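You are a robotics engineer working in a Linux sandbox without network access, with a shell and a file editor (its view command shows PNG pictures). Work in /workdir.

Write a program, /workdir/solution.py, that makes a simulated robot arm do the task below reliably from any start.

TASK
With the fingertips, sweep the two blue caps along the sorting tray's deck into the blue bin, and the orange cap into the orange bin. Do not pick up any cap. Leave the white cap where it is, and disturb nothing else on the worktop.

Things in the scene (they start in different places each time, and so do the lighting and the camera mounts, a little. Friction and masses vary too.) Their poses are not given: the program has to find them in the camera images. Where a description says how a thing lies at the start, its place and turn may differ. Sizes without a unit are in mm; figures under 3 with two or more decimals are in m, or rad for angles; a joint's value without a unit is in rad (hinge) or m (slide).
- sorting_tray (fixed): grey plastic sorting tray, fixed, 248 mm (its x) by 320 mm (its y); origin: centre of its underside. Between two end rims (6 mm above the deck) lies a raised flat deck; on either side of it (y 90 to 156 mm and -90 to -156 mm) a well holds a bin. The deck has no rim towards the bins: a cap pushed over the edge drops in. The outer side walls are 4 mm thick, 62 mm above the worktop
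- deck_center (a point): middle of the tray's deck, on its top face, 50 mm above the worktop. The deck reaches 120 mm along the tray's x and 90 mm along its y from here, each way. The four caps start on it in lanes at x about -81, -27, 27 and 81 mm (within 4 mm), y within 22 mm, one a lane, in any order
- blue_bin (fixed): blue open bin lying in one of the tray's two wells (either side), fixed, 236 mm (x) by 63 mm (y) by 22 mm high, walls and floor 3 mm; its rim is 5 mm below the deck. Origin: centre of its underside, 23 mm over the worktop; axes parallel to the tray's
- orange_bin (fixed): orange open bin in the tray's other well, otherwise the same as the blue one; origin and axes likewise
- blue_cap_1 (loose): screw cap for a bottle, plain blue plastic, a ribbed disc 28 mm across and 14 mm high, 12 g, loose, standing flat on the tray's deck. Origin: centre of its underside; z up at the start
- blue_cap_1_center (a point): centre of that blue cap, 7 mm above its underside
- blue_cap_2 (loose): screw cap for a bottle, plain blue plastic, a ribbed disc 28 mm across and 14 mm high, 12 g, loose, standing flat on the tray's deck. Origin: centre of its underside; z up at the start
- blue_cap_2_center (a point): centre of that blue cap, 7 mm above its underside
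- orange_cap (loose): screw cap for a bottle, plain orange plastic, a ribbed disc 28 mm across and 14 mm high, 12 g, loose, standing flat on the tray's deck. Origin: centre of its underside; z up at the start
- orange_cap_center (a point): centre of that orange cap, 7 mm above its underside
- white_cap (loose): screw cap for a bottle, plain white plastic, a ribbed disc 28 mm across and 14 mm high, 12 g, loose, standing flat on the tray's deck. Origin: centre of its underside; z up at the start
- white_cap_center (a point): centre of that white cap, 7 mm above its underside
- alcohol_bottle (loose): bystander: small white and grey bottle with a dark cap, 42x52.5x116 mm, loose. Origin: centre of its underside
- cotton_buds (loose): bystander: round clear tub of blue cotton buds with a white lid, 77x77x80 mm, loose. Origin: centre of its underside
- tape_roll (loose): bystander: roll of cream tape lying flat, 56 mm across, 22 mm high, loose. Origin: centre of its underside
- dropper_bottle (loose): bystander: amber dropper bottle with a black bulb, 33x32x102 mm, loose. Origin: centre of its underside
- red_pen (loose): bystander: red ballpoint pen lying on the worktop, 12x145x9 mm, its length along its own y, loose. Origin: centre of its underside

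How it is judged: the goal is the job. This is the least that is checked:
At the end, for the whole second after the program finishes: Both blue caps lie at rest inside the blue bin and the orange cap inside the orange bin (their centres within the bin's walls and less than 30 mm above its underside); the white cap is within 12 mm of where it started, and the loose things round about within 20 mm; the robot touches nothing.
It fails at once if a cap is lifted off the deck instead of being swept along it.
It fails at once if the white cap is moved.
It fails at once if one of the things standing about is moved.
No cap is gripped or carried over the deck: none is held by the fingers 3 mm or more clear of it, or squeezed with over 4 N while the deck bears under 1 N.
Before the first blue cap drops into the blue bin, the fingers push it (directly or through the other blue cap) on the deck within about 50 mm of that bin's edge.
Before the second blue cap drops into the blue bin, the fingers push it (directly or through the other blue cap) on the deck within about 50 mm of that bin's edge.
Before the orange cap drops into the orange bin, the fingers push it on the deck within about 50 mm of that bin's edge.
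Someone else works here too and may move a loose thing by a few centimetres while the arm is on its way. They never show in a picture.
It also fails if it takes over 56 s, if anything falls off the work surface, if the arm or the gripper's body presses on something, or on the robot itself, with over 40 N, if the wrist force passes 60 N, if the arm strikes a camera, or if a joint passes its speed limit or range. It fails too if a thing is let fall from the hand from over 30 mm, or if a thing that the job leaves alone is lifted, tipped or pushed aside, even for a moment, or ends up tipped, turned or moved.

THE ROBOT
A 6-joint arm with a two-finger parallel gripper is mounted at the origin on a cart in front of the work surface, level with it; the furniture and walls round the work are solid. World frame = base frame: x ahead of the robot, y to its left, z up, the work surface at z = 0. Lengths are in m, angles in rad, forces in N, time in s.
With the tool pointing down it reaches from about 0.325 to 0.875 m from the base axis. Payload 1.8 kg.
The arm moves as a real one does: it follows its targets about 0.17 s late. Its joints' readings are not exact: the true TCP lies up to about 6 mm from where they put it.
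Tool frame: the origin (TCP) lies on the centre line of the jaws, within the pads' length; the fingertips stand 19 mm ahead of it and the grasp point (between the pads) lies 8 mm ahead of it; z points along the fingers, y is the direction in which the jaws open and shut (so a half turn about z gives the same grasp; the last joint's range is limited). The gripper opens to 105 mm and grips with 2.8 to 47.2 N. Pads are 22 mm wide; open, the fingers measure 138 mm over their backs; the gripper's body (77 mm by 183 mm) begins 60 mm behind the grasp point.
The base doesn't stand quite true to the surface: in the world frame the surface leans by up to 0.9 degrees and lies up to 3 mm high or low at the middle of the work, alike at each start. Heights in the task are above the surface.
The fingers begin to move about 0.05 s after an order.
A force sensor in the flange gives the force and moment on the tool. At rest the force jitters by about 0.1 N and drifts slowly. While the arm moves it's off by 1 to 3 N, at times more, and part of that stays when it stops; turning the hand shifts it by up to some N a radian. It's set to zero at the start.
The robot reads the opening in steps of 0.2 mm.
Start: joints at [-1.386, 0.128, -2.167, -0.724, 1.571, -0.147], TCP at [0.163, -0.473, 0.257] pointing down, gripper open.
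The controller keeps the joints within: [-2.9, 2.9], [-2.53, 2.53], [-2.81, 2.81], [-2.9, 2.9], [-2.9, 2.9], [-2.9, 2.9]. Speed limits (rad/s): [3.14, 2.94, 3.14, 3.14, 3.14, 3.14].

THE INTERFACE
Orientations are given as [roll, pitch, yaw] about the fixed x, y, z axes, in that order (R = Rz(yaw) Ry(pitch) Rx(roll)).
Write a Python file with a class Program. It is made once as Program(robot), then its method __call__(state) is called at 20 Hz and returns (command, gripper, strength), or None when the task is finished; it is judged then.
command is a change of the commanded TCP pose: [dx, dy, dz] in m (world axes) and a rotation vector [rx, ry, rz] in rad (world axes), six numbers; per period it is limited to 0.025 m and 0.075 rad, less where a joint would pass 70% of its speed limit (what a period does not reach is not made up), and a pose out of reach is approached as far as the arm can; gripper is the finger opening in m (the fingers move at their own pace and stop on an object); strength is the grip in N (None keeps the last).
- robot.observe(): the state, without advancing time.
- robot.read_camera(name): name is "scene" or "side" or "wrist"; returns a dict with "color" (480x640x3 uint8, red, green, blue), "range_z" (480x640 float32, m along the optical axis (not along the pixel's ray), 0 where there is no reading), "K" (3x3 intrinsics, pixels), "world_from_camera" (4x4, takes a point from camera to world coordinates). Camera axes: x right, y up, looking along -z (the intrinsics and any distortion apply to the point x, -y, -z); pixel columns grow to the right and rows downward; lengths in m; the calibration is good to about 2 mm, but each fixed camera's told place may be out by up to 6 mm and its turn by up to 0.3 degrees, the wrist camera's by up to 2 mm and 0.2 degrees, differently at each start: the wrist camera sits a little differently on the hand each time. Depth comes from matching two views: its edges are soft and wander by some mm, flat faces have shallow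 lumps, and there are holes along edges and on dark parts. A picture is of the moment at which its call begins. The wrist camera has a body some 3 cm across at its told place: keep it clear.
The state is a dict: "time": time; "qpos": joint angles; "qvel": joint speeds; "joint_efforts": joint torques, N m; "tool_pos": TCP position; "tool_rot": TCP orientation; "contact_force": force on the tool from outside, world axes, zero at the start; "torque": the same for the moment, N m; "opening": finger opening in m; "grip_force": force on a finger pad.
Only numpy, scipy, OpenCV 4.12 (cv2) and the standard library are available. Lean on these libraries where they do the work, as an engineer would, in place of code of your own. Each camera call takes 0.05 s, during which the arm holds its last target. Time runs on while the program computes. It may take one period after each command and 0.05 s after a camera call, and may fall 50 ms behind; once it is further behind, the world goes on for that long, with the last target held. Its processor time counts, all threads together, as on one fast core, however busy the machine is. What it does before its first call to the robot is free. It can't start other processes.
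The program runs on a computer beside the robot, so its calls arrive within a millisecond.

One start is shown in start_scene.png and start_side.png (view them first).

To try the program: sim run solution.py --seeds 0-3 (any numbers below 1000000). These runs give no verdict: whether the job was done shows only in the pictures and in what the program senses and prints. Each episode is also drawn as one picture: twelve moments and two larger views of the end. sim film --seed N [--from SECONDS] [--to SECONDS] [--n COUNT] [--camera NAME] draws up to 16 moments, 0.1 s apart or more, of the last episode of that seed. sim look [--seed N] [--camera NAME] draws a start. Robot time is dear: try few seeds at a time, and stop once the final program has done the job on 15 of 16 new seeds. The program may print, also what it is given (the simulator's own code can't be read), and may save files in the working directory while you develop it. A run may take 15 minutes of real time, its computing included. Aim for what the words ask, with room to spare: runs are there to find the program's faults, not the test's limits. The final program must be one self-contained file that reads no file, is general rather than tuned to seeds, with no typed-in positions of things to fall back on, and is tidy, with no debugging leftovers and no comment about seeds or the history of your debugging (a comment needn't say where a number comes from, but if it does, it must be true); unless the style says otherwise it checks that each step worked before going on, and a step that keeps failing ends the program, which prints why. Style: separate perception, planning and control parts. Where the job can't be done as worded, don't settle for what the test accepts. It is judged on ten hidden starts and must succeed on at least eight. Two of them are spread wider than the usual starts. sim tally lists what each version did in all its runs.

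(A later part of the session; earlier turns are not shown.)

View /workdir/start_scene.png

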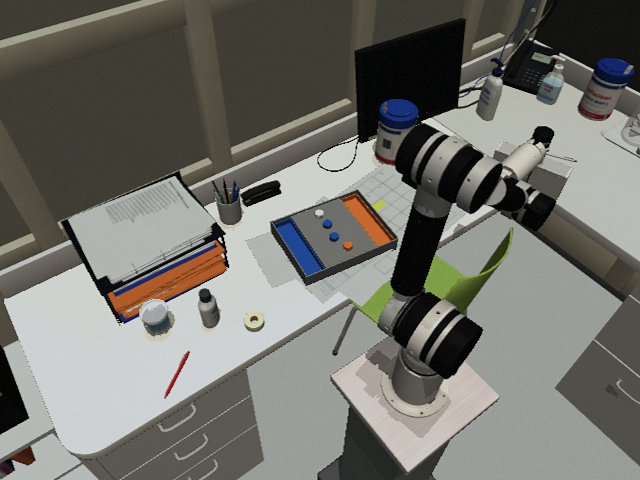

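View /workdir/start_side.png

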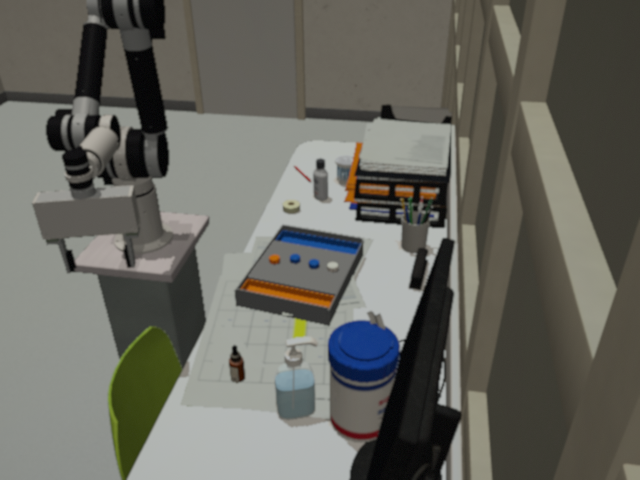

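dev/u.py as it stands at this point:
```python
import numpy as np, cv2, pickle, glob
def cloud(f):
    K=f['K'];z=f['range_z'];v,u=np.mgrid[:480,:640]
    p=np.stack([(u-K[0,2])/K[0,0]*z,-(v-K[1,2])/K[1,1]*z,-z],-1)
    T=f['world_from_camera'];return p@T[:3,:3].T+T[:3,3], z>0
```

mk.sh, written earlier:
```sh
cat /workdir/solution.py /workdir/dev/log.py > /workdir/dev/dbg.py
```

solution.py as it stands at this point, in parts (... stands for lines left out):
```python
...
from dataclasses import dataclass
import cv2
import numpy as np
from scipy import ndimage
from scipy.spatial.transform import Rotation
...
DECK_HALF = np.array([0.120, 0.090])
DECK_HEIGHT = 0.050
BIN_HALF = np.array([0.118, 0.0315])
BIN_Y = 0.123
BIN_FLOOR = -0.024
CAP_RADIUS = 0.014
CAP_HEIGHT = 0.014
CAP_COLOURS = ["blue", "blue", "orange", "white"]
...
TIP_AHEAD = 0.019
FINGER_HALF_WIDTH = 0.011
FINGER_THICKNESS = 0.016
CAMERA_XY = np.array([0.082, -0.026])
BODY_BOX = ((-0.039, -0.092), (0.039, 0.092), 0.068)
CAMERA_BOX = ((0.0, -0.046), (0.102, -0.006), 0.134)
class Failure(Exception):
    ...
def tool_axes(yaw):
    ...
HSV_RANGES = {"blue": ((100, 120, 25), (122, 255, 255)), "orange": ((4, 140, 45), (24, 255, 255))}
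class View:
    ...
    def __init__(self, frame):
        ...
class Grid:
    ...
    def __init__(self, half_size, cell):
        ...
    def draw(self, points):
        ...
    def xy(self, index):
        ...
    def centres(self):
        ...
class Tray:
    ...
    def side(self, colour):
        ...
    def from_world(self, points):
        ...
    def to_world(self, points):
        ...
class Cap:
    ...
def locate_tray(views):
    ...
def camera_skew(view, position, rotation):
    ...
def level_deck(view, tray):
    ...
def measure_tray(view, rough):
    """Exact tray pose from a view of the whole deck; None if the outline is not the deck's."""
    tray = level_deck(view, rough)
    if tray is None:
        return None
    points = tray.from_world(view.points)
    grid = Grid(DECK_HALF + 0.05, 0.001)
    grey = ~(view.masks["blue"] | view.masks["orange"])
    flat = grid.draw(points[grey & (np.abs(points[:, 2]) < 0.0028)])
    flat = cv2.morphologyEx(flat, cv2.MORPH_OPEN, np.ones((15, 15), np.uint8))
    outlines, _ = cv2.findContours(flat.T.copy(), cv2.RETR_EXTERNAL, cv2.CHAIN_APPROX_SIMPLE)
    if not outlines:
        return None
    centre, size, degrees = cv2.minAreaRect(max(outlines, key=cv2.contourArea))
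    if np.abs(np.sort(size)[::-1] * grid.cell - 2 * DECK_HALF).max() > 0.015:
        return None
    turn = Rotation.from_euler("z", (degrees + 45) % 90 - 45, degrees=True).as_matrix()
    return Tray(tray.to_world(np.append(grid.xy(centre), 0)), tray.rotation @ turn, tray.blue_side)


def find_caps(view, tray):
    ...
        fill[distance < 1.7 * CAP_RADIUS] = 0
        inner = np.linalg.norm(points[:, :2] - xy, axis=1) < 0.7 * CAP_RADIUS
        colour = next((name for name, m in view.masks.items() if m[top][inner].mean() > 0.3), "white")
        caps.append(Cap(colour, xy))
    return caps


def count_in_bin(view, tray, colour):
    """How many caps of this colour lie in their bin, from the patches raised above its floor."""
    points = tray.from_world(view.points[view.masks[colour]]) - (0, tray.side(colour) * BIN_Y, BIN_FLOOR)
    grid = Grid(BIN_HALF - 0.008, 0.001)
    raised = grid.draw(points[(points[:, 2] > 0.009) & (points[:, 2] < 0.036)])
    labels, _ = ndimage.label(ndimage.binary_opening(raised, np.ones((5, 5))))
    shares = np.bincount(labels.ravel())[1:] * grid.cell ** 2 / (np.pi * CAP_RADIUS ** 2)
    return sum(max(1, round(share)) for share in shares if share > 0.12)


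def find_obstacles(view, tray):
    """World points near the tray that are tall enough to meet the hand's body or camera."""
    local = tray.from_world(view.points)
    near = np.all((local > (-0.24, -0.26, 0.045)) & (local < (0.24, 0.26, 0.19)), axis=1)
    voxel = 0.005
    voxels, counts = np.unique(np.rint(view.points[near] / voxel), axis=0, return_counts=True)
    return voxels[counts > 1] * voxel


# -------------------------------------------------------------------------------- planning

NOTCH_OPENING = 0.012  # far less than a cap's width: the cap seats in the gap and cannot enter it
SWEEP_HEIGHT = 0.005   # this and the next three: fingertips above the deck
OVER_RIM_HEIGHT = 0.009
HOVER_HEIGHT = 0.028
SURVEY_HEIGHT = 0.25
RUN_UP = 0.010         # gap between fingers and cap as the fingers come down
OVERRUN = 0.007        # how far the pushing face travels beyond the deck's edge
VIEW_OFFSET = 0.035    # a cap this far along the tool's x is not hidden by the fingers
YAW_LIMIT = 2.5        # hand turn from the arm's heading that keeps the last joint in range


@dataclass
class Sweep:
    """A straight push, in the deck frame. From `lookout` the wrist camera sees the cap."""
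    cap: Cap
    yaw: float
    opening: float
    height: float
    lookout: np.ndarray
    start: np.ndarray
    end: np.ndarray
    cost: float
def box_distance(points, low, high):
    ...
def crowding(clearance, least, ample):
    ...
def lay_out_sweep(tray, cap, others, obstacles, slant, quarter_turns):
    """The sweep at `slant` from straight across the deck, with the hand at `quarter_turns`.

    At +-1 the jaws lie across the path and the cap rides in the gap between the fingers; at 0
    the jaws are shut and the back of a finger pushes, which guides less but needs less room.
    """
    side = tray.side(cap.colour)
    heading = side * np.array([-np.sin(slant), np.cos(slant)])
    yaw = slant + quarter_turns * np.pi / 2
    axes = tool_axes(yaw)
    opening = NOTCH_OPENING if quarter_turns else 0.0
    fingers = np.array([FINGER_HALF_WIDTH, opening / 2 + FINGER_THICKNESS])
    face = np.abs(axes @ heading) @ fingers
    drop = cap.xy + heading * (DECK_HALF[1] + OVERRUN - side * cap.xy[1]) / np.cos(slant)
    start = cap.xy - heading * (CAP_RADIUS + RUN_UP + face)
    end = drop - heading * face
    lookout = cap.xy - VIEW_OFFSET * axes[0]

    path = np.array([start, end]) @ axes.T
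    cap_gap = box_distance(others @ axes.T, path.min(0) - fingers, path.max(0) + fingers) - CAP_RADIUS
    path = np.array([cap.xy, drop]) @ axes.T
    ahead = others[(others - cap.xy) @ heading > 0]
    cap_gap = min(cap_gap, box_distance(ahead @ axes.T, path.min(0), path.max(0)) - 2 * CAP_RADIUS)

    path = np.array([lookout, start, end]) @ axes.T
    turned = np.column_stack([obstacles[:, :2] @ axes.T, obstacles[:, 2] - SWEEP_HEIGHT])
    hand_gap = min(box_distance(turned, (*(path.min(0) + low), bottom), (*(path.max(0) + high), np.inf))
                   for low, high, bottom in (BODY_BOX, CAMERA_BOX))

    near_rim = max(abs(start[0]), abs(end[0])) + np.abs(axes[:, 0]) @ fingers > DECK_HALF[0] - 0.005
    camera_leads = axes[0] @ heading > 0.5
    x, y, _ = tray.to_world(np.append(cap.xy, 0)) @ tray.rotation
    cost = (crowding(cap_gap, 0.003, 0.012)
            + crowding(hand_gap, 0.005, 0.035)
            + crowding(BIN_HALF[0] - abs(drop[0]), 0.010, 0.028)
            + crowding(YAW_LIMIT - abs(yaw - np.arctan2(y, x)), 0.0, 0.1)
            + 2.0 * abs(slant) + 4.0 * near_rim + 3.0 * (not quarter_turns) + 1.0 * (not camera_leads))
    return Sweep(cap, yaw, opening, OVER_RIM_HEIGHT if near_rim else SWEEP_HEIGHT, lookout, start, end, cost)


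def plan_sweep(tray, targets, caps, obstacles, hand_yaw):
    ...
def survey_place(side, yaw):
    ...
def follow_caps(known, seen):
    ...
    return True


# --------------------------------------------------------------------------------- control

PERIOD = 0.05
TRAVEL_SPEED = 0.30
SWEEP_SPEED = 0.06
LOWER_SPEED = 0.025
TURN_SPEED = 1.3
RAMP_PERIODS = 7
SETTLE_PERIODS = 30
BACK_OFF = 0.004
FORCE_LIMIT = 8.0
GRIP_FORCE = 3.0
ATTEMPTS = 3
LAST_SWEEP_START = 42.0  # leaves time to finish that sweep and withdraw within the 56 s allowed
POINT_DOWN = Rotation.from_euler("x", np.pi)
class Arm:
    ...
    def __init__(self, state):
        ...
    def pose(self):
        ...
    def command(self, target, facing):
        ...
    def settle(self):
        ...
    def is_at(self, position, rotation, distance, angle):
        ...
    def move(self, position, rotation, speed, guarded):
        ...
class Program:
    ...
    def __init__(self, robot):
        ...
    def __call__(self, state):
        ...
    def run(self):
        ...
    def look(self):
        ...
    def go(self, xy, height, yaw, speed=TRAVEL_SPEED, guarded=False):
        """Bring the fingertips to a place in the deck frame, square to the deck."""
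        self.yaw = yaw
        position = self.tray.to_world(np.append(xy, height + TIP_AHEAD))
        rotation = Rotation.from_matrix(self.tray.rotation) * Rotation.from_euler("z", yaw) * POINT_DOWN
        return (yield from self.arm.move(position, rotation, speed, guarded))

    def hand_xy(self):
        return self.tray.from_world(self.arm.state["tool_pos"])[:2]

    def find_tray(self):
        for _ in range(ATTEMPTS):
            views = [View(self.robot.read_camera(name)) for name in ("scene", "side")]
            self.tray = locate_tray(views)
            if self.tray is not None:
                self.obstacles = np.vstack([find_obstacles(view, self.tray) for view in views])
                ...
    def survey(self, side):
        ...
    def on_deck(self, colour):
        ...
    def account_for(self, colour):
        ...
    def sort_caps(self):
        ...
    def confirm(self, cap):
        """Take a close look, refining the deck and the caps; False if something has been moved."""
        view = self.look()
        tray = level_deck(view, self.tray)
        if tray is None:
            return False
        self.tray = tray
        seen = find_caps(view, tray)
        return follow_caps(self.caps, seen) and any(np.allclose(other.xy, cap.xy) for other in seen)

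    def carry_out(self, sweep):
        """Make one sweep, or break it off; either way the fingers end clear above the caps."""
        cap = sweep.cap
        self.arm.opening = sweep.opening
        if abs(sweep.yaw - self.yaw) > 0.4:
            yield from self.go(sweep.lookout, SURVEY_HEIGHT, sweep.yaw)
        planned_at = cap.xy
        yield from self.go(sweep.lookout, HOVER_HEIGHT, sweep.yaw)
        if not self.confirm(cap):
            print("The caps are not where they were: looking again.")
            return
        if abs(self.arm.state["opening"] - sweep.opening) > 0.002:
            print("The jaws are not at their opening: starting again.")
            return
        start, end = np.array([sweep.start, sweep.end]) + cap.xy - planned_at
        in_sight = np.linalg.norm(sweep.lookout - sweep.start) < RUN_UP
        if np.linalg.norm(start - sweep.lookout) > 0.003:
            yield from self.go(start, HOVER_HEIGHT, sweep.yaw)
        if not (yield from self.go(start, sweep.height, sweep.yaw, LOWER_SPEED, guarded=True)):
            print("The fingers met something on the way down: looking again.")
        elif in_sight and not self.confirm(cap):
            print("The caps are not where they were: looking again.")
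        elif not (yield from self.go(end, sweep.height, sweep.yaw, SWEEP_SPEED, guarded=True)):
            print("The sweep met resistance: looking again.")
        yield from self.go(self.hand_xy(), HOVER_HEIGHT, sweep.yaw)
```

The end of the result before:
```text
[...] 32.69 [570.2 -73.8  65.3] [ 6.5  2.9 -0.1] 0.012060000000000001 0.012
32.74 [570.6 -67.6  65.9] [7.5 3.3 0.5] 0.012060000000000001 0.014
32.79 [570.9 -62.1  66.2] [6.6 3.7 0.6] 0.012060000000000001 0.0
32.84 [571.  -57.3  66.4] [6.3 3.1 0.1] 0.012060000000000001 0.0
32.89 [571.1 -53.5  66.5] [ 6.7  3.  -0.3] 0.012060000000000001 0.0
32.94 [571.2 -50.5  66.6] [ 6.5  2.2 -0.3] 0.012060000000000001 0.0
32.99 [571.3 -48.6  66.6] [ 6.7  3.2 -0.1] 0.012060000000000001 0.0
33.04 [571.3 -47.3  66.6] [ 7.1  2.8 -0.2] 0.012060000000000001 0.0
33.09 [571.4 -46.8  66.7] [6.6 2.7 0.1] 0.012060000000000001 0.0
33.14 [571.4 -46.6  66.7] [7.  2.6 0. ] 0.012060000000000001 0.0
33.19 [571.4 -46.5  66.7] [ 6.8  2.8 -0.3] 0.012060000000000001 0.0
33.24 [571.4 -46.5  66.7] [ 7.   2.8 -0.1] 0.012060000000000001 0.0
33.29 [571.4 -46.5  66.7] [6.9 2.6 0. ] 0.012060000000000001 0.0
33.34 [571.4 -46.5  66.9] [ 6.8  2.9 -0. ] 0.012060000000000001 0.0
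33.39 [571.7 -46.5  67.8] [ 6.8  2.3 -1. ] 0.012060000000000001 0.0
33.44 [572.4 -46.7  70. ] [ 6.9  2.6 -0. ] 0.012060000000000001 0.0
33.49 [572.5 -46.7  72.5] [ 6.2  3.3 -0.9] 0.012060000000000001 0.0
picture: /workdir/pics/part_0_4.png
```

```bash
cd /workdir/dev; cat > sag.py <<'E'
import sys;sys.path.append('..')
from solution import *
from u import *
np.set_printoptions(precision=1,suppress=True,linewidth=220)
for fn in sorted(glob.glob('r_*')):
    F,tr=pickle.load(open(fn,'rb'));print(fn)
    ts=np.array([s['time'] for s,_ in tr]);P=np.array([s['tool_pos'] for s,_ in tr]);Q=np.array([s['qpos'] for s,_ in tr]);G=np.array([t for _,t in tr])
    ft=np.array([st['time'] for _,_,st in F])
    T=Tray(*F[-1][1]);low=(T.from_world(G)[:,2]-.019<.012)&(np.r_[0,abs(np.diff(T.from_world(P)[:,1]))]>.0006)
    L,n=ndimage.label(ndimage.binary_closing(low,np.ones(15)))
    for i in range(1,n+1):
        k=np.nonzero(L==i)[0]
        if len(k)<6:continue
        T=Tray(*F[np.searchsorted(ft,ts[k[-1]])][1]);p=T.from_world(P[k])*1e3;h=p[:,2]-19
        print(' t%.0f h %.1f..%.1f'%(ts[k[0]],h.min(),h.max()),'xdev %.1f'%np.ptp(p[:,0]-np.polyval(np.polyfit(p[:,1],p[:,0],1),p[:,1])),'vedge %.0f'%np.interp(78,p[1:,1]*np.sign(p[-1,1]),abs(np.diff(p[:,1]))*20),h[::2] if len(sys.argv)>1 else '')
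        if len(sys.argv)>2 and h.min()<4:print((Q[k[0]-4:k[-1]:2,1:4]-Q[k[0],1:4]).T*1e3)
E
python3 sag.py 1 1
```

View /workdir/pics/part_0_4.png

```text
r_490_-134.pkl
 t6 h 5.1..6.1 xdev 2.7 vedge 110 [6.  6.1 5.5 5.2 5.4 5.7 5.8 5.8 5.8 5.9 5.9 5.8 5.8 5.8]
 t14 h 5.5..6.0 xdev 2.0 vedge 109 [6.  5.8 5.6 5.6 5.7 5.8 5.9 5.9 5.9 5.9 5.9 5.8]
 t25 h 1.9..5.8 xdev 2.5 vedge 14 [5.8 4.8 3.5 1.9 2.1 2.6 2.8 2.9 3. ]
[[  0.    0.    0.   -0.    0.   -0.2  -2.7  -2.7  -2.7  -2.7  -2.7]
 [  1.1   1.1   0.   -4.6 -11.3 -19.9 -26.7 -26.7 -26.7 -26.7 -26.6]
 [  1.5   1.2   0.   -2.6  -7.3 -13.4 -18.3 -20.7 -21.4 -21.6 -21.7]]
 t32 h 2.4..6.8 xdev 2.4 vedge 102 [6.4 6.8 5.6 3.5 2.4 3.4 4.9 5.7 5.8 5.8]
[[ -0.    0.    0.   -0.   -0.   -0.   -1.   -5.2  -9.6 -12.4 -13.6 -14.1]
 [  0.   -0.    0.   -0.   -5.8 -14.4 -22.  -28.3 -33.2 -36.8 -39.1 -40.1]
 [  1.1   0.9   0.   -2.2  -5.9 -10.1 -14.4 -18.6 -21.9 -24.3 -25.7 -26.3]]
r_498_-148.pkl
 t6 h 4.3..5.9 xdev 2.1 vedge 88 [5.8 4.7 4.8 5.2 5.6 5.7 5.8 5.8 5.8 5.9 5.8 5.8 5.8]
 t18 h 4.2..6.2 xdev 1.1 vedge 85 [6.  6.1 5.7 5.4 5.1 4.9 4.7 4.5 4.4 4.3 4.4 5.1 5.6 5.8 5.9]
 t26 h 2.0..5.9 xdev 1.3 vedge 85 [5.2 4.2 3.  2.  3.2 4.7 5.5 5.7 5.7 5.8 5.8 5.9 5.9 5.9 5.9 5.9]
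[[  0.    0.    0.   -0.   -0.   -1.   -5.3 -10.1 -13.6 -15.9 -17.7 -19.3 -20.8 -22.2 -23.3 -24.2 -24.8 -25.1]
 [  4.7   4.    0.   -5.8 -13.4 -21.4 -29.1 -36.1 -42.7 -48.8 -54.3 -59.2 -63.5 -67.1 -70.2 -72.6 -73.9 -74.7]
 [  3.4   2.3   0.   -4.2  -9.6 -15.  -20.7 -26.1 -30.9 -35.3 -39.2 -42.8 -46.  -48.7 -51.  -52.7 -53.7 -54.2]]
r_501_9.pkl
 t7 h 3.2..6.7 xdev 1.8 vedge 107 [6.7 5.9 5.  4.2 3.7 3.2 3.5 4.6 5.4 5.7 5.9 6.  6.1]
[[  0.    0.    0.    0.    0.    0.   -0.    0.   -1.1  -3.5  -5.   -5.3  -5.3  -5.3  -5.3]
 [  0.2   0.3   0.   -5.5 -12.9 -20.4 -27.1 -32.6 -37.1 -40.2 -42.3 -43.3 -43.5 -43.4 -43.5]
 [  2.3   1.8   0.   -3.4  -8.2 -13.5 -18.4 -22.7 -26.1 -28.9 -30.6 -31.5 -31.7 -31.7 -31.7]]
 t19 h 5.6..6.2 xdev 2.1 vedge 111 [5.8 5.7 5.6 6.  6.1 6.2 5.8 5.7 5.7 5.9 5.9 5.9]
 t27 h 4.2..7.4 xdev 2.9 vedge 103 [5.7 5.4 5.1 4.8 4.6 4.4 4.2 5.7 6.6 7.4 6.8 6.1]
r_542_-66.pkl
 t6 h 4.9..6.2 xdev 2.3 vedge 95 [6.1 6.  6.  5.8 5.6 5.5 5.5 5.5 5.6 5.8 6.  6.1 6.  5.1 5.3 5.9 5.9 5.9]
 t15 h 4.9..6.3 xdev 2.3 vedge 91 [6.1 5.7 5.7 5.7 5.7 5.8 5.9 6.1 6.3 5.9 5.3 4.9 5.6 5.9 5.9 5.9]
 t26 h 4.7..6.0 xdev 3.1 vedge 85 [6.  6.  5.9 5.8 5.7 5.5 5.4 5.2 4.7 4.9 5.2 5.3 5.5 5.8 5.9 6. ]
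```

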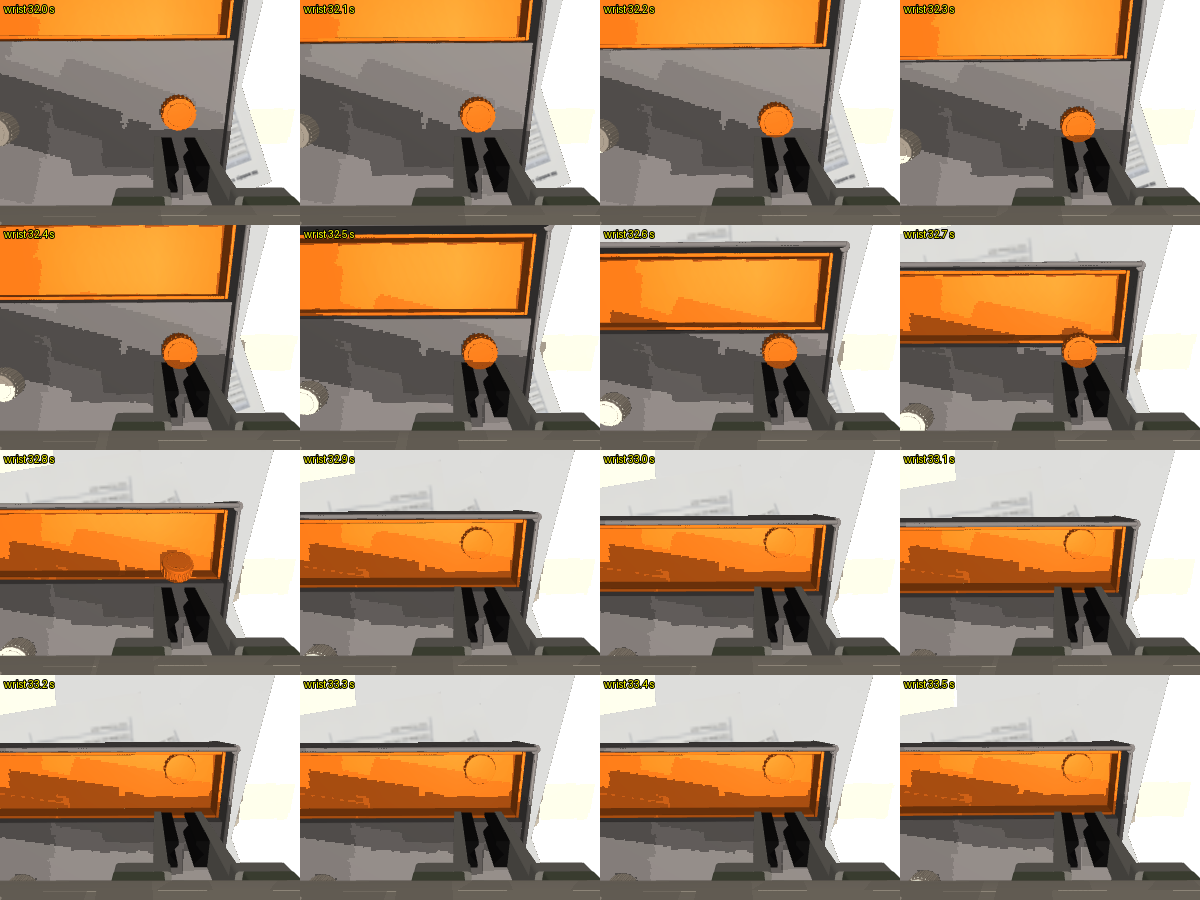

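```bash
cd /workdir; python3 - <<'E'
s=open('solution.py').read()
def r(a,b):
    global s
    assert s.count(a)==1,a
    s=s.replace(a,b)
r('SWEEP_HEIGHT = 0.005  ','SWEEP_HEIGHT = 0.0065 ')
r('OVERRUN = 0.007','OVERRUN = 0.012')
r('OVERRUN = 0.012','SEATING = 0.007        # how far the cap is nudged before the sweep gathers speed\nOVERRUN = 0.012')
r('SWEEP_SPEED = 0.06','SWEEP_SPEED = 0.15  # brisk enough for a cap to land flat in the bin, not on its edge\nSEAT_SPEED = 0.02   # meets the cap gently, and lets sticking joints break loose before the tips sag')
r('''    start: np.ndarray
''','''    start: np.ndarray
    seated: np.ndarray
''')
r('''    end = drop - heading * face
''','''    seated = start + heading * (RUN_UP + SEATING)
    end = drop - heading * face
''')
r('''    return Sweep(cap, yaw, opening, OVER_RIM_HEIGHT if near_rim else SWEEP_HEIGHT, lookout, start, end, cost)''',
'''    height = OVER_RIM_HEIGHT if near_rim else SWEEP_HEIGHT
    return Sweep(cap, yaw, opening, height, lookout, start, seated, end, cost)''')
r('''def count_in_bin(''','''def any_vacated(view, tray, caps):
    """Whether bare deck shows where one of the caps should stand."""
    points = tray.from_world(view.points)
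    deck = points[np.abs(points[:, 2]) < 0.003, :2]
    return any(np.sum(np.linalg.norm(deck - cap.xy, axis=1) < 0.4 * CAP_RADIUS) > 100 for cap in caps)


def count_in_bin(''')
r('''        return follow_caps(self.caps, seen) and any(np.allclose(other.xy, cap.xy) for other in seen)
''','''        return (follow_caps(self.caps, seen) and not any_vacated(view, tray, self.caps)
                and any(np.allclose(other.xy, cap.xy) for other in seen))
''')
s=s[:s.index('    def carry_out')]+'''    def carry_out(self, sweep):
        """Make one sweep, or break it off; either way the fingers end clear above the caps."""
        trouble = yield from self.push(sweep)
        if trouble:
            print(f"Sweep of the {sweep.cap.colour} cap broken off: {trouble}.")
        yield from self.go(self.tray.from_world(self.arm.target)[:2], HOVER_HEIGHT, sweep.yaw)

    def push(self, sweep):
        """Come down behind the cap and push it over the edge. Returns what went wrong, if anything."""
        cap, planned_at, yaw = sweep.cap, sweep.cap.xy, sweep.yaw
        self.arm.opening = sweep.opening
        if abs(yaw - self.yaw) > 0.4:
            yield from self.go(sweep.lookout, SURVEY_HEIGHT, yaw)
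        yield from self.go(sweep.lookout, HOVER_HEIGHT, yaw)
        if abs(self.arm.state["opening"] - sweep.opening) > 0.002:
            return "the jaws are not at their opening"
        if not self.confirm(cap):
            return "the caps are not where they were"

        start, seated, end = np.array([sweep.start, sweep.seated, sweep.end]) + cap.xy - planned_at
        if np.linalg.norm(start - sweep.lookout) > 0.003:
            yield from self.go(start, HOVER_HEIGHT, yaw)
        if not (yield from self.go(start, sweep.height, yaw, LOWER_SPEED, guarded=True)):
            return "the fingers met something on the way down"
        in_sight = np.linalg.norm(sweep.lookout - sweep.start) < RUN_UP
        if in_sight and not self.confirm(cap):
            return "the caps are not where they were"

        for place, speed in ((seated, SEAT_SPEED), (end, SWEEP_SPEED)):
            if not (yield from self.go(place, sweep.height, yaw, speed, guarded=True)):
                return "the fingers met resistance"
        return None
'''
r('''    def hand_xy(self):
        return self.tray.from_world(self.arm.state["tool_pos"])[:2]

''','')
r('= 42.0','= 41.0')
open('solution.py','w').write(s)
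E
rm dev/r_*; sh dev/mk.sh; sim run dev/dbg.py --seeds 4,6,8,9; cd dev; python3 sag.py 1
```

```text
seed 4: ran (35.08 s, 0.23 s of it while the program computed)
  peaks (forces smoothed over 0.04 s; joint_speed as a share of its limit): {'wrist_N': 1.39, 'joint_speed': 0.41}
  printed:
      3.5 o [ 491.6 -134.8   40.5] yaw -2.6 tip [-34.1   8.  289.9] w[-78.2  17.3] b[-25.8   5.8] b[23.7  9.4] o[77.3  7.7]
    PLAN blue yaw -90 cost 0.00 [23.7 44.4] [ 23.7 -91. ] 0.0065 0
      5.6 o [ 491.6 -134.8   40.9] yaw -2.6 tip [23.7 43.8 28.5] w[-77.4  16.8] b[-25.2   4.3] b[22.5  7.8] o[76.5  5.9]
      7.1 o [ 491.6 -134.8   41. ] yaw -2.6 tip [23.1 43.7  7.6] b[-25.3   4. ] b[22.5  7.9] o[76.   5.6]
      12.7 o [ 491.2 -133.8   40.6] yaw -2.3 tip [-25.5  -1.2 251.2] w[-78.2  17.3] b[-24.6   4.1] o[78.1  5. ]
      bin blue 1 (x27 y137 top14 A515)
    PLAN blue yaw -90 cost 0.00 [-24.6  39.1] [-24.6 -91. ] 0.0065 0
      14.6 o [ 491.2 -133.8   41.1] yaw -2.3 tip [-24.3  38.6  28.5] w[-78.3  16.2] b[-25.6   3. ] o[76.2  4.7]
      16.1 o [ 491.2 -133.8   41.2] yaw -2.3 tip [-25.3  38.6   7.4] w[-78.   16.2] b[-25.5   3.3] o[76.4  4.6]
      21.7 o [ 491.6 -134.6   40.5] yaw -1.9 tip [-26.5   0.6 251.4] w[-78.7  18. ] o[77.6  5.5]
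      bin blue 2 (x-28 y137 top14 A537) (x27 y137 top14 A508)
    PLAN orange yaw 90 cost 0.00 [ 77.6 -29.5] [77.6 91. ] 0.0065 0
      26.6 o [ 491.6 -134.6   41.1] yaw -1.9 tip [ 78.4 -30.3  29.6] o[76.7  6.9]
      28.0 o [ 491.6 -134.6   41.2] yaw -1.9 tip [ 76.8 -28.5   7.4] o[76.7  6.8]
      33.7 o [ 490.5 -134.7   40.4] yaw -2.4 tip [ 27.2  -0.4 251.5] w[-77.4  19.3]
      bin orange 1 (x74 y137 top14 A562)
    Done: both blue caps and the orange cap are seen in their bins.
    490_-134 skews [-1.3 -1.4 -1.6 -1.6 -1.5 -1.4 -1.7 -1.8 -1.4 -1.3 -1.5] grip max 0.03
seed 6: ran (34.47 s, 0.32 s of it while the program computed)
  peaks (forces smoothed over 0.04 s; joint_speed as a share of its limit): {'wrist_N': 1.19, 'joint_speed': 0.42}
  printed:
      2.8 o [ 498.2 -147.1   42.2] yaw -3.8 tip [-16.7   8.3 258.8] b[-76.4  14.7] w[-28.7  14.5] b[ 24.3 -13.2] o[ 81.5 -18.9]
    PLAN orange yaw -90 cost 0.00 [81.5 16.1] [ 81.5 -91. ] 0.0065 0
      4.5 o [ 498.2 -147.1   43. ] yaw -3.8 tip [81.5 15.5 28.3] w[-26.9  14.5] b[ 23.5 -15.4] o[ 80.4 -19.3]
      5.9 o [ 498.2 -147.1   43.1] yaw -3.8 tip [80.9 15.5  7.5] b[ 23.8 -15.7] o[ 80.5 -19.2]
      11.4 o [ 498.7 -146.6   42.3] yaw -3.8 tip [-27.   -0.8 251.4] b[-77.5  13.9] w[-29.9  14.5] b[ 22.9 -14.8]
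      bin orange 1 (x80 y111 top28 A285)
    PLAN blue yaw 90 cost 0.00 [ 22.9 -49.8] [22.9 91. ] 0.0065 0
      16.9 o [ 498.8 -146.6   43.5] yaw -3.8 tip [ 23.1 -50.5  28.5] b[-77.4  14. ] w[-30.1  14.8] b[ 22.9 -14.5]
      18.3 o [ 498.8 -146.6   43.6] yaw -3.8 tip [ 23.1 -49.9   7.4] b[-77.6  14. ] w[-29.9  14.8] b[ 22.8 -14.4]
      24.1 o [ 498.5 -148.1   42.2] yaw -4.4 tip [ 26.2   1.  251.9] b[-78.3  15.1] w[-30.5  15.9]
      bin blue 1 (x22 y114 top28 A233)
    PLAN blue yaw 90 cost 0.01 [-78.3 -19.9] [-78.3  91. ] 0.0065 0
      26.1 o [ 498.5 -148.1   43.5] yaw -4.4 tip [-77.9 -20.4  27.9] b[-78.   15.1] w[-30.7  16.7]
      27.5 o [ 498.5 -148.1   43.6] yaw -4.4 tip [-78.  -20.6   7.3] b[-78.   15.1] w[-30.5  16.3]
      33.0 o [ 498.  -148.1   42.2] yaw -4.4 tip [ 26.7  -0.7 252.3] w[-30.1  15.8]
      bin blue 2 (x-77 y113 top28 A277) (x23 y115 top28 A244)
    Done: both blue caps and the orange cap are seen in their bins.
    497_-148 skews [-0.9 -0.9 -0.7 -1.1 -0.9 -0.7 -0.8 -0.6 -0.7 -0.8] grip max 0.04
seed 8: ran (34.7 s, 0.3 s of it while the program computed)
  peaks (forces smoothed over 0.04 s; joint_speed as a share of its limit): {'wrist_N': 1.21, 'joint_speed': 0.42}
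  printed:
      3.1 o [537.7  19.2  45.1] yaw 9.9 tip [-15.8  -4.3 256.5] b[-82.5  13. ] b[-25.8   3.4] o[25.  -6.5] w[78.6 -4. ]
    PLAN orange yaw -90 cost 0.00 [25.  28.5] [ 25. -91.] 0.0065 1422
      5.0 o [537.8  19.2  45.2] yaw 9.9 tip [25.5 27.8 29.7] b[-80.8  12.3] b[-25.9   3.1] o[24.6 -7.1] w[78.  -6.1]
      6.5 o [537.8  19.2  45.3] yaw 9.9 tip [24.6 27.6  7.5] b[-25.9   2.7] o[24.4 -7.3] w[77.8 -6.2]
      12.0 o [538.3  18.8  45.1] yaw 9.9 tip [-26.7   0.2 250.9] b[-83.4  13.4] b[-26.7   4.7] w[78.5 -4.6]
      bin orange 1 (x25 y126 top14 A572)
    PLAN blue yaw 90 cost 0.00 [-26.7 -30.3] [-26.7  91. ] 0.0065 1685
      17.4 o [538.3  18.7  45.5] yaw 9.9 tip [-26.4 -30.9  29.2] b[-82.4  13.5] b[-26.    4.2] w[76.5 -4.7]
      18.9 o [538.3  18.7  45.5] yaw 9.9 tip [-26.6 -31.1   7.1] b[-82.8  13.4] b[-26.2   4.2]
      24.4 o [539.9  18.5  45. ] yaw 9.9 tip [ 24.4   0.1 250.8] b[-83.4  13.5] w[78.2 -4.2]
      bin blue 1 (x-27 y102 top27 A163)
    PLAN blue yaw 90 cost 0.00 [-83.4 -21.5] [-83.4  91. ] 0.0065 1737
      26.4 o [539.9  18.5  45.6] yaw 9.9 tip [-83.2 -22.1  28.6] b[-84.5  13.9]
      27.9 o [539.9  18.5  45.6] yaw 9.9 tip [-84.6 -21.9   7.4] b[-84.5  13.9]
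      33.3 o [539.5  17.9  45. ] yaw 9.9 tip [ 26.6   0.  250.8] w[77.9 -3.5]
      bin blue 2 (x-85 y126 top14 A580) (x-25 y103 top27 A189)
    Done: both blue caps and the orange cap are seen in their bins.
    539_17 skews [-2.5 -2.3 -2.4 -2.3 -2.3 -2.3 -2.6 -2.4 -2.6 -2.4] grip max 0.05
seed 9: ran (34.82 s, 0.17 s of it while the program computed)
  peaks (forces smoothed over 0.04 s; joint_speed as a share of its limit): {'wrist_N': 1.2, 'joint_speed': 0.42}
  printed:
      2.8 o [495.3 -82.6  44.6] yaw 9.9 tip [-25.5   3.3 256.6] b[-78.9  21. ] b[-24.9  -8.6] o[29.3 20.7] w[82.9  7.4]
    PLAN orange yaw -90 cost 0.00 [29.3 55.7] [ 29.3 -91. ] 0.0065 27
      4.6 o [495.3 -82.6  44.5] yaw 9.9 tip [29.7 54.8 30. ] b[-25.9  -9.3] o[28.1 20.7] w[82.3  8.5]
      6.1 o [495.3 -82.6  44.5] yaw 9.9 tip [28.3 55.7  7.5] b[-25.9  -9.1] o[28.2 20.5] w[82.6  8.4]
      11.9 o [495.3 -82.6  44.6] yaw 9.9 tip [-25.8   0.3 250.7] b[-79.3  20.5] b[-25.6  -8.8] w[83.3  8.9]
      bin orange 1 (x24 y129 top14 A584)
    PLAN blue yaw 90 cost 0.00 [-25.6 -43.8] [-25.6  91. ] 0.0065 28
      17.2 o [495.3 -82.6  44.8] yaw 9.9 tip [-25.5 -44.5  29.4] b[-78.4  23. ] b[-26.  -7.]
      18.7 o [495.3 -82.6  44.8] yaw 9.9 tip [-26.  -42.5   7.5] b[-78.5  22.7] b[-26.1  -7. ]
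      24.6 o [494.7 -81.7  44.5] yaw 9.9 tip [ 26.2  -2.3 251.4] b[-77.9  22.5] w[84.1  9.6]
      bin blue 1 (x-30 y130 top15 A577)
    PLAN blue yaw 90 cost 0.00 [-77.9 -12.5] [-77.9  91. ] 0.0065 28
      26.6 o [494.7 -81.7  44.8] yaw 9.9 tip [-77.6 -13.   29. ] b[-78.5  22.4]
      28.1 o [494.7 -81.7  44.8] yaw 9.9 tip [-78.6 -13.3   7.5] b[-78.6  22.5]
      33.5 o [494.  -80.8  44.5] yaw 9.9 tip [ 26.4  -2.  250.9] w[84.5  8.3]
      bin blue 2 (x-76 y103 top27 A193) (x-29 y129 top14 A554)
    Done: both blue caps and the orange cap are seen in their bins.
    494_-80 skews [-0.9 -0.9 -0.7 -0.7 -0.7 -0.5 -0.7 -1.2 -0.7 -0.6] grip max 0.05
seed 4 drawn, picture: /workdir/pics/film_23_4.png
seed 6 drawn, picture: /workdir/pics/film_23_6.png
seed 8 drawn, picture: /workdir/pics/film_23_8.png
seed 9 drawn, picture: /workdir/pics/film_23_9.png
4 run
r_490_-134.pkl
 t7 h 6.7..7.7 xdev 2.1 vedge 116 [7.6 7.6 7.6 7.6 7.6 7.5 6.9 6.7 6.7 7.2 7.4 7.6 7.7 7.7 7.7 7.2 7.  7.2 7.3 7.4 7.4 7.4 7.4 7.4 7.3 7.3 7.3]
 t16 h 6.8..7.8 xdev 1.9 vedge 111 [7.5 7.5 7.6 7.4 6.9 6.9 7.2 7.3 7.4 7.4 7.4 7.4 7.4 7.5 7.8 7.5 7.3 7.3 7.3 7.4 7.4 7.4 7.3 7.3]
 t28 h 4.9..7.5 xdev 1.1 vedge 113 [7.3 6.8 6.6 6.3 6.  5.7 5.4 5.1 4.9 5.6 6.7 7.2 7.3 7.3 7.2 7.3 7.4 7.4 7.5 7.5 7.5 7.5 7.4 7.4]
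r_494_-80.pkl
 t7 h 6.4..7.7 xdev 1.9 vedge 108 [7.3 6.7 6.4 7.  7.5 7.5 7.4 7.4 7.4 7.4 7.4 7.6 7.6 7.4 7.3 7.3 7.3 7.3 7.3 7.3 7.3 7.2 7.2]
 t19 h 5.5..7.5 xdev 0.7 vedge 113 [7.3 7.  6.8 6.6 6.3 6.1 5.8 5.6 5.5 5.8 6.7 7.2 7.3 7.3 7.3 7.4 7.4 7.4 7.4 7.5 7.4 7.4 7.4 7.4 7.4]
 t29 h 7.2..7.8 xdev 1.2 vedge 106 [7.5 7.4 7.4 7.4 7.3 7.3 7.3 7.3 7.3 7.3 7.4 7.4 7.6 7.8 7.6 7.3 7.2 7.3 7.3]
r_497_-148.pkl
 t6 h 6.1..7.8 xdev 2.1 vedge 107 [6.9 6.3 6.1 6.1 7.  7.5 7.4 7.4 7.4 7.4 7.5 7.7 7.7 7.4 7.3 7.3 7.3 7.3 7.2 7.2 7.2]
 t19 h 5.0..7.5 xdev 0.8 vedge 107 [6.7 6.7 6.4 6.1 5.8 5.5 5.3 5.  5.6 6.6 7.2 7.3 7.3 7.3 7.3 7.3 7.4 7.5 7.5 7.5 7.5 7.4 7.4 7.4 7.4]
 t28 h 6.0..7.2 xdev 0.7 vedge 107 [7.2 7.2 7.1 7.  6.9 6.9 6.8 6.8 6.7 6.7 6.7 6.7 6.6 6.4 6.1 6.2 6.6 6.7 6.8 7.1 7.2]
r_539_17.pkl
 t7 h 6.6..8.0 xdev 1.9 vedge 113 [7.6 7.  6.6 6.6 6.6 6.7 7.5 8.  7.8 7.7 7.7 7.2 7.1 7.2 7.4 7.4 7.4 7.4 7.3 7.3 7.3]
 t19 h 6.0..7.7 xdev 1.8 vedge 104 [7.4 7.5 7.7 7.5 6.9 6.7 6.4 6.3 6.1 6.1 6.  6.  6.1 6.8 7.3 7.4 7.4 7.4 7.4 7.4 7.4 7.4]
 t28 h 6.0..7.3 xdev 0.5 vedge 107 [7.2 7.2 7.1 7.  6.9 6.8 6.7 6.6 6.6 6.6 6.6 6.6 6.4 6.1 6.2 6.8 7.1 7.1 7.1 7.3 7.3]
```

```bash
cd /workdir/dev; cat > e.py <<'E'
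import sys;sys.path.append('..')
from solution import *
from u import *
np.set_printoptions(precision=1,suppress=True,linewidth=220)
im=[]
for fn in sorted(glob.glob('r_*')):
    F,tr=pickle.load(open(fn,'rb'))
    for f,t,st in F[2:]:
        if st['tool_pos'][2]<.2:continue
        view=View(f);tray=level_deck(view,Tray(*t));points = tray.from_world(view.points)
        grid = Grid(DECK_HALF + 0.05, 0.001)
        grey = ~(view.masks["blue"] | view.masks["orange"])
        f0 = grid.draw(points[grey & (np.abs(points[:, 2]) < 0.0028)])
        flat = cv2.morphologyEx(f0, cv2.MORPH_OPEN, np.ones((15, 15), np.uint8))
        o,_ = cv2.findContours(flat.T.copy(), cv2.RETR_EXTERNAL, cv2.CHAIN_APPROX_SIMPLE)
        print(fn,np.array(cv2.minAreaRect(max(o, key=cv2.contourArea))[1]),len(find_caps(view,tray)));im.append(f0*100+flat*155)
cv2.imwrite('o.png',np.vstack([np.hstack(im[:4]),np.hstack(im[4:8])]))
E
python3 e.py; cd ..; (cat dev/dbg.py; echo "SWEEP_SPEED=0.25;OVERRUN=0.015")>dev/e1.py; sim run dev/e1.py --seeds 6,8,9 | grep -E "seed|bin |peaks|skews|broken"; cd dev; python3 sag.py
```

View /workdir/dev/o.png

```text
r_490_-134.pkl [242.3 180. ] 4
r_490_-134.pkl [245.9 178.1] 4
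r_490_-134.pkl [244.2 179. ] 3
r_490_-134.pkl [242.9 178.9] 2
r_490_-134.pkl [179. 243.] 1
r_494_-80.pkl [243.2 179.6] 4
r_494_-80.pkl [242. 178.] 3
r_494_-80.pkl [180. 242.] 2
r_494_-80.pkl [244. 178.] 1
r_497_-148.pkl [179.5 242.6] 4
r_497_-148.pkl [179. 246.] 3
r_497_-148.pkl [179.2 243.3] 2
r_497_-148.pkl [179. 244.] 1
r_539_17.pkl [243.7 178.7] 4
r_539_17.pkl [179. 244.] 3
r_539_17.pkl [177. 243.] 2
r_539_17.pkl [179. 244.] 1
seed 6: ran (33.86 s, 0.26 s of it while the program computed)
  peaks (forces smoothed over 0.04 s; joint_speed as a share of its limit): {'wrist_N': 1.2, 'joint_speed': 0.42}
      bin orange 1 (x79 y137 top14 A559)
      bin blue 1 (x24 y136 top14 A545)
      bin blue 2 (x-75 y138 top14 A563) (x26 y137 top14 A540)
    497_-148 skews [-0.9 -0.9 -0.7 -0.5 -1.  -0.9 -1.  -0.8 -0.8 -0.7] grip max 0.04
seed 8: ran (34.16 s, 0.36 s of it while the program computed)
  peaks (forces smoothed over 0.04 s; joint_speed as a share of its limit): {'wrist_N': 1.21, 'joint_speed': 0.42}
      bin orange 1 (x24 y136 top14 A517)
      bin blue 1 (x-90 y137 top14 A545)
      bin blue 2 (x-87 y137 top14 A480) (x-27 y137 top14 A497)
    539_17 skews [-2.5 -2.1 -1.9 -2.1 -2.2 -2.2 -2.4 -2.3 -2.  -2.4] grip max 0.05
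seed 9: ran (34.15 s, 0.3 s of it while the program computed)
  peaks (forces smoothed over 0.04 s; joint_speed as a share of its limit): {'wrist_N': 1.2, 'joint_speed': 0.42}
      bin orange 1 (x25 y137 top14 A495)
      bin blue 1 (x-29 y137 top14 A532)
      bin blue 2 (x-76 y104 top27 A239) (x-29 y137 top14 A524)
    495_-81 skews [-0.9 -0.9 -0.7 -0.9 -0.6 -0.5 -0.8 -0.7 -0.6 -1. ] grip max 0.05
seed 6 drawn, picture: /workdir/pics/film_26_6.png
seed 8 drawn, picture: /workdir/pics/film_26_8.png
seed 9 drawn, picture: /workdir/pics/film_26_9.png
r_490_-134.pkl
 t7 h 6.7..7.7 xdev 2.1 vedge 116 
 t16 h 6.8..7.8 xdev 1.9 vedge 111 
 t28 h 4.9..7.5 xdev 1.1 vedge 113 
r_494_-80.pkl
 t7 h 6.4..7.7 xdev 1.9 vedge 108 
 t19 h 5.5..7.5 xdev 0.7 vedge 113 
 t29 h 7.2..7.8 xdev 1.2 vedge 106 
r_495_-81.pkl
 t7 h 6.4..7.6 xdev 2.1 vedge 158 
 t19 h 5.5..7.5 xdev 0.7 vedge 163 
 t28 h 7.1..8.1 xdev 1.2 vedge 147 
r_497_-148.pkl
 t6 h 6.1..7.7 xdev 2.1 vedge 157 
 t19 h 5.0..7.6 xdev 1.1 vedge 155 
 t28 h 5.4..7.2 xdev 0.8 vedge 156 
r_539_17.pkl
 t7 h 6.6..8.1 xdev 2.0 vedge 161 
 t19 h 5.1..7.4 xdev 0.4 vedge 157 
 t28 h 6.0..7.5 xdev 0.8 vedge 153
```

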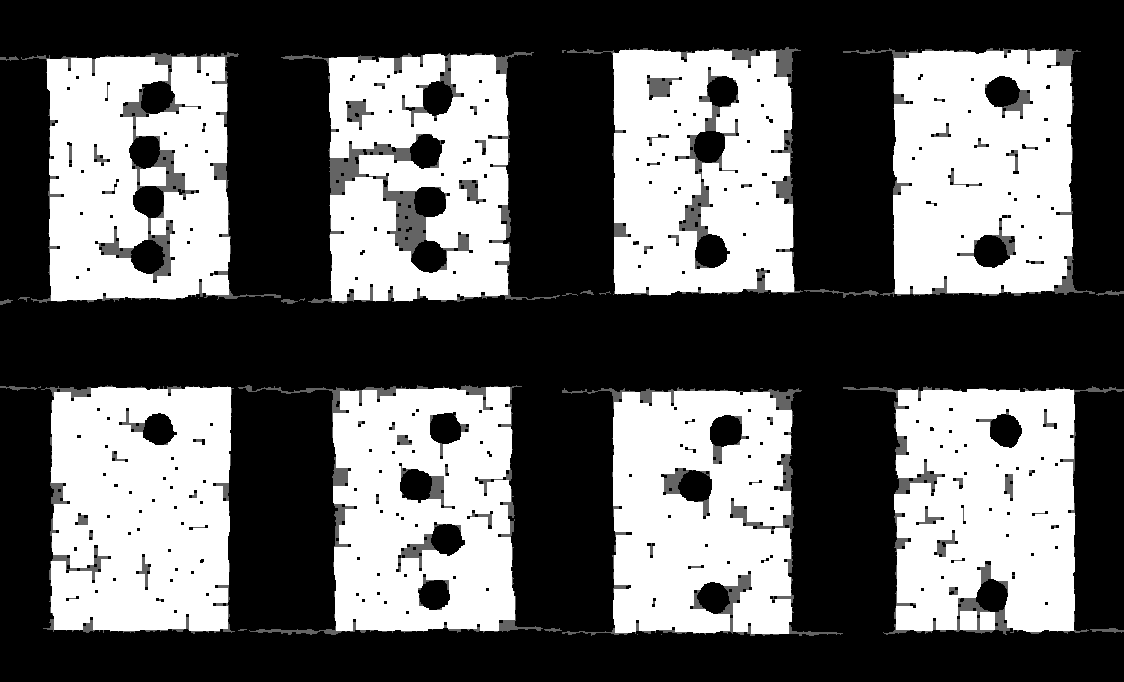

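```bash
cd /workdir; python3 - <<'E'
s=open('solution.py').read()
def r(a,b):
    global s
    assert s.count(a)==1,a
    s=s.replace(a,b)
r('''    flat = cv2.morphologyEx(flat, cv2.MORPH_OPEN, np.ones((15, 15), np.uint8))
''','''    flat = cv2.morphologyEx(flat, cv2.MORPH_CLOSE, np.ones((7, 7), np.uint8))
    flat = cv2.morphologyEx(flat, cv2.MORPH_OPEN, np.ones((13, 13), np.uint8))
''')
r('OVERRUN = 0.012','OVERRUN = 0.015')
r('SWEEP_SPEED = 0.15  # brisk enough for a cap to land flat in the bin, not on its edge','SWEEP_SPEED = 0.25  # a slowly pushed cap tends to land on its edge')
open('solution.py','w').write(s)
E
rm dev/r_*; sh dev/mk.sh
sed 's/1.0 \* (not camera_leads)/2.0 * camera_leads/' dev/dbg.py > dev/e1.py
sed 's/3.0 \* (not quarter_turns)/9.0 * abs(quarter_turns)/' dev/dbg.py > dev/e2.py
sed 's/2.0 \* abs(slant)/4.0 * abs(abs(slant)-.45)/' dev/dbg.py > dev/e3.py; cat >> dev/e3.py <<'E'
_p2=plan_sweep;_n=[0]
def plan_sweep(t,tg,caps,*a):
    _n[0]+=1
    if _n[0]==1:
        for c in tg:c.xy=c.xy+(0,.025)
    return _p2(t,tg,caps,*a)
E
for e in 1:10 2:11 3:12; do sim run dev/e${e%:*}.py --seeds ${e#*:}; done; cd dev; python3 sag.py
```

```text
seed 10: ran (36.35 s, 0.25 s of it while the program computed)
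  peaks (forces smoothed over 0.04 s; joint_speed as a share of its limit): {'wrist_N': 1.26, 'joint_speed': 0.43}
  printed:
      2.9 o [ 596.7 -178.8   39.6] yaw -12.0 tip [-25.1   3.9 261.4] b[-78.3  13.3] b[-24.4 -16.7] o[29.7 -9.4] w[79.2 -9.8]
    PLAN orange yaw -90 cost 0.00 [ 29.7 -44.4] [29.7 94. ] 0.0065 4
      4.6 o [ 596.7 -178.8   39.8] yaw -12.0 tip [29.8 24.9 29.2] b[-77.2  12.9] b[-24.8 -17.3] o[ 29.3 -10. ] w[ 78.5 -10.7]
      12.2 o [ 597.6 -179.8   39.5] yaw -11.7 tip [-26.5  64.  251.2] b[-79.6  14.8] b[-26.3 -16.7] w[78.9 -9.4]
      bin orange 1 (x28 y136 top14 A490)
    PLAN blue yaw 90 cost 0.00 [-79.6  49.8] [-79.6 -94. ] 0.0065 4
      17.6 o [ 597.6 -179.8   39.9] yaw -11.7 tip [-79.5 -20.8  28.2] b[-80.5  13.5] b[-26.9 -16.8]
      25.4 o [ 595.3 -180.8   39.7] yaw -11.7 tip [ 28.1 -63.  251.1] b[-25.  -15.5] w[79.6 -9.5]
      bin blue 1 (x-81 y136 top14 A517)
    PLAN blue yaw 90 cost 0.00 [-25.   19.5] [-25. -94.] 0.0065 4
      27.4 o [ 595.3 -180.8   40. ] yaw -11.7 tip [-24.3 -48.8  28.9] b[-24.7 -15.3] w[76.8 -9.5]
      35.0 o [ 595.7 -181.4   39.7] yaw -11.7 tip [ 25.5 -63.9 251.2] w[79.3 -8.7]
      bin blue 2 (x-82 y136 top14 A533) (x-29 y137 top15 A569)
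    Done: both blue caps and the orange cap are seen in their bins.
    595_-181 skews [-2.8 -2.6 -2.8 -2.9 -2.9 -2.9 -2.7] grip max 0.06
seed 10 drawn, picture: /workdir/pics/film_27_10.png
1 run
seed 11: ran (41.6 s, 0.15 s of it while the program computed)
  peaks (forces smoothed over 0.04 s; joint_speed as a share of its limit): {'wrist_N': 1.23, 'joint_speed': 0.45}
  printed:
      2.8 o [ 519.5 -184.8   39.5] yaw -16.0 tip [-28.9  10.  261.2] b[-83.2 -17.1] o[-26.9  12.1] b[25.  1.] w[ 81.9 -13.7]
    PLAN blue yaw 0 cost 1.00 [-83.2 -57.1] [-83.2  89. ] 0.0065 0
      7.0 o [ 519.5 -184.8   40.9] yaw -16.0 tip [-117.9  -17.6   27.7] b[-83.2 -18.9] o[-27.9  11. ]
      15.3 o [ 520.2 -186.    39.4] yaw -16.0 tip [-27.2  64.4 252.2] o[-28.   13.3] b[24.   2.1] w[ 81. -12.]
      bin blue 1 (x-84 y115 top27 A273)
    PLAN blue yaw 0 cost 1.00 [ 24.  -37.9] [24. 89.] 0.0065 0
      19.6 o [ 520.2 -186.1   40.6] yaw -16.0 tip [-10.4   1.6  28.3] b[23.  -0.2] w[ 80.2 -13.9]
      27.9 o [ 519.2 -185.8   39.4] yaw -16.0 tip [-25.2  63.8 251.5] o[-27.5  13.2] w[ 82.3 -12.2]
      bin blue 2 (x-82 y116 top27 A293) (x23 y113 top27 A268)
    PLAN orange yaw 0 cost 1.00 [-27.5  53.2] [-27.5 -89. ] 0.0065 0
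      32.1 o [ 519.3 -185.8   40.7] yaw -16.0 tip [-62.2  12.6  27.8] o[-27.3  11.6]
      40.2 o [ 519.9 -185.4   39.6] yaw -16.0 tip [-26.7  -0.5 251.4] w[ 80.8 -13.5]
      bin orange 1 (x-28 y112 top27 A263)
    Done: both blue caps and the orange cap are seen in their bins.
    519_-185 skews [-0.8 -0.7 -1.1 -1.  -0.7 -0.8 -0.8] grip max 0.05
seed 11 drawn, picture: /workdir/pics/film_28_11.png
1 run
seed 12: ran (44.47 s, 0.22 s of it while the program computed)
  peaks (forces smoothed over 0.04 s; joint_speed as a share of its limit): {'wrist_N': 1.23, 'joint_speed': 0.43}
  printed:
      2.9 o [540.  -82.6  45.6] yaw -10.7 tip [-34.4   2.  255.4] b[-82.8  -4.1] o[-23.6 -11.7] b[30.2 18.2] w[84.3  5.6]
    PLAN orange yaw 115 cost 0.05 [ -8.8 -18.4] [-61.7  95. ] 0.0065 67
      8.6 o [540.  -82.6  45.1] yaw -10.7 tip [ -8.6 -19.   30. ] b[-83.6  -1.4] o[-25.1  -8.3] b[28.9 20. ] w[82.1  8.4]
    Sweep of the orange cap broken off: the caps are not where they were.
      11.0 o [539.5 -81.1  45.5] yaw -11.1 tip [ 26.8  -1.9 250.1] b[-82.6  -2.4] o[-22.9  -9.5] b[31.1 19.6] w[83.3  8.5]
      bin orange 0
    PLAN orange yaw 115 cost 0.05 [ -8.1 -41.2] [-71.7  95. ] 0.0065 67
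      14.3 o [539.5 -81.1  45.1] yaw -11.1 tip [ -7.8 -41.8  29.5] b[-82.5  -4.1] o[-24.3 -10.1] b[28.9 18.7] w[82.6  7.2]
      15.8 o [539.5 -81.1  45.1] yaw -11.1 tip [ -9.3 -41.9   7.5] b[-82.5  -3.6] o[-24.1 -10.3] b[29.  18.4]
      21.3 o [539.5 -81.2  45.5] yaw -10.5 tip [ 26.   -0.5 249.8] b[-83.   -1.7] b[31.1 18.8] w[84.3  6.9]
      bin orange 1 (x-68 y137 top14 A515)
    PLAN blue yaw -115 cost 0.05 [45.9 50.5] [-22. -95.] 0.0065 67
      26.6 o [539.5 -81.2  44.8] yaw -10.5 tip [47.2 49.9 30.6] b[30.2 15.7] w[83.4  3.3]
      28.8 o [539.5 -81.2  44.7] yaw -10.5 tip [45.1 46.7  7.5] b[29.8 15.6] w[83.1  3.4]
      34.2 o [539.8 -82.7  45.5] yaw -11.0 tip [-26.6   1.3 249.9] b[-82.6  -4.4] w[84.7  4.9]
      bin blue 1 (x-30 y136 top14 A523)
    PLAN blue yaw -80 cost 1.10 [-88.7  30. ] [-66.8 -94.2] 0.0065 89
      36.2 o [539.8 -82.7  45.3] yaw -11.0 tip [-88.3  29.5  29.4] b[-83.2  -5.2]
      37.7 o [539.8 -82.7  45.3] yaw -11.0 tip [-89.1  29.4   7.5] b[-83.3  -5.4]
      43.0 o [539.9 -82.2  45.5] yaw -11.0 tip [-25.7  -1.  250.3] w[84.9  5. ]
      bin blue 2 (x-46 y137 top13 A1026)
    Done: both blue caps and the orange cap are seen in their bins.
    539_-82 skews [-1.9 -1.7 -1.8 -1.8 -1.6 -1.9 -1.7 -1.8 -1.7 -1.9 -1.6 -1.7] grip max 0.05
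seed 12 drawn, picture: /workdir/pics/film_29_12.png
1 run
r_519_-185.pkl
 t10 h 5.1..8.0 xdev 1.5 vedge 116 
 t23 h 5.7..8.2 xdev 1.8 vedge 115 
 t35 h 7.0..8.1 xdev 3.1 vedge 136 
r_539_-82.pkl
 t16 h 4.9..7.7 xdev 0.9 vedge 148 
 t29 h 4.3..7.8 xdev 1.1 vedge 166 
 t38 h 7.0..7.9 xdev 1.7 vedge 159 
r_595_-181.pkl
 t8 h 5.3..8.2 xdev 1.8 vedge 152 
 t21 h 6.9..8.3 xdev 1.3 vedge 161 
 t30 h 6.4..8.2 xdev 2.1 vedge 160
```

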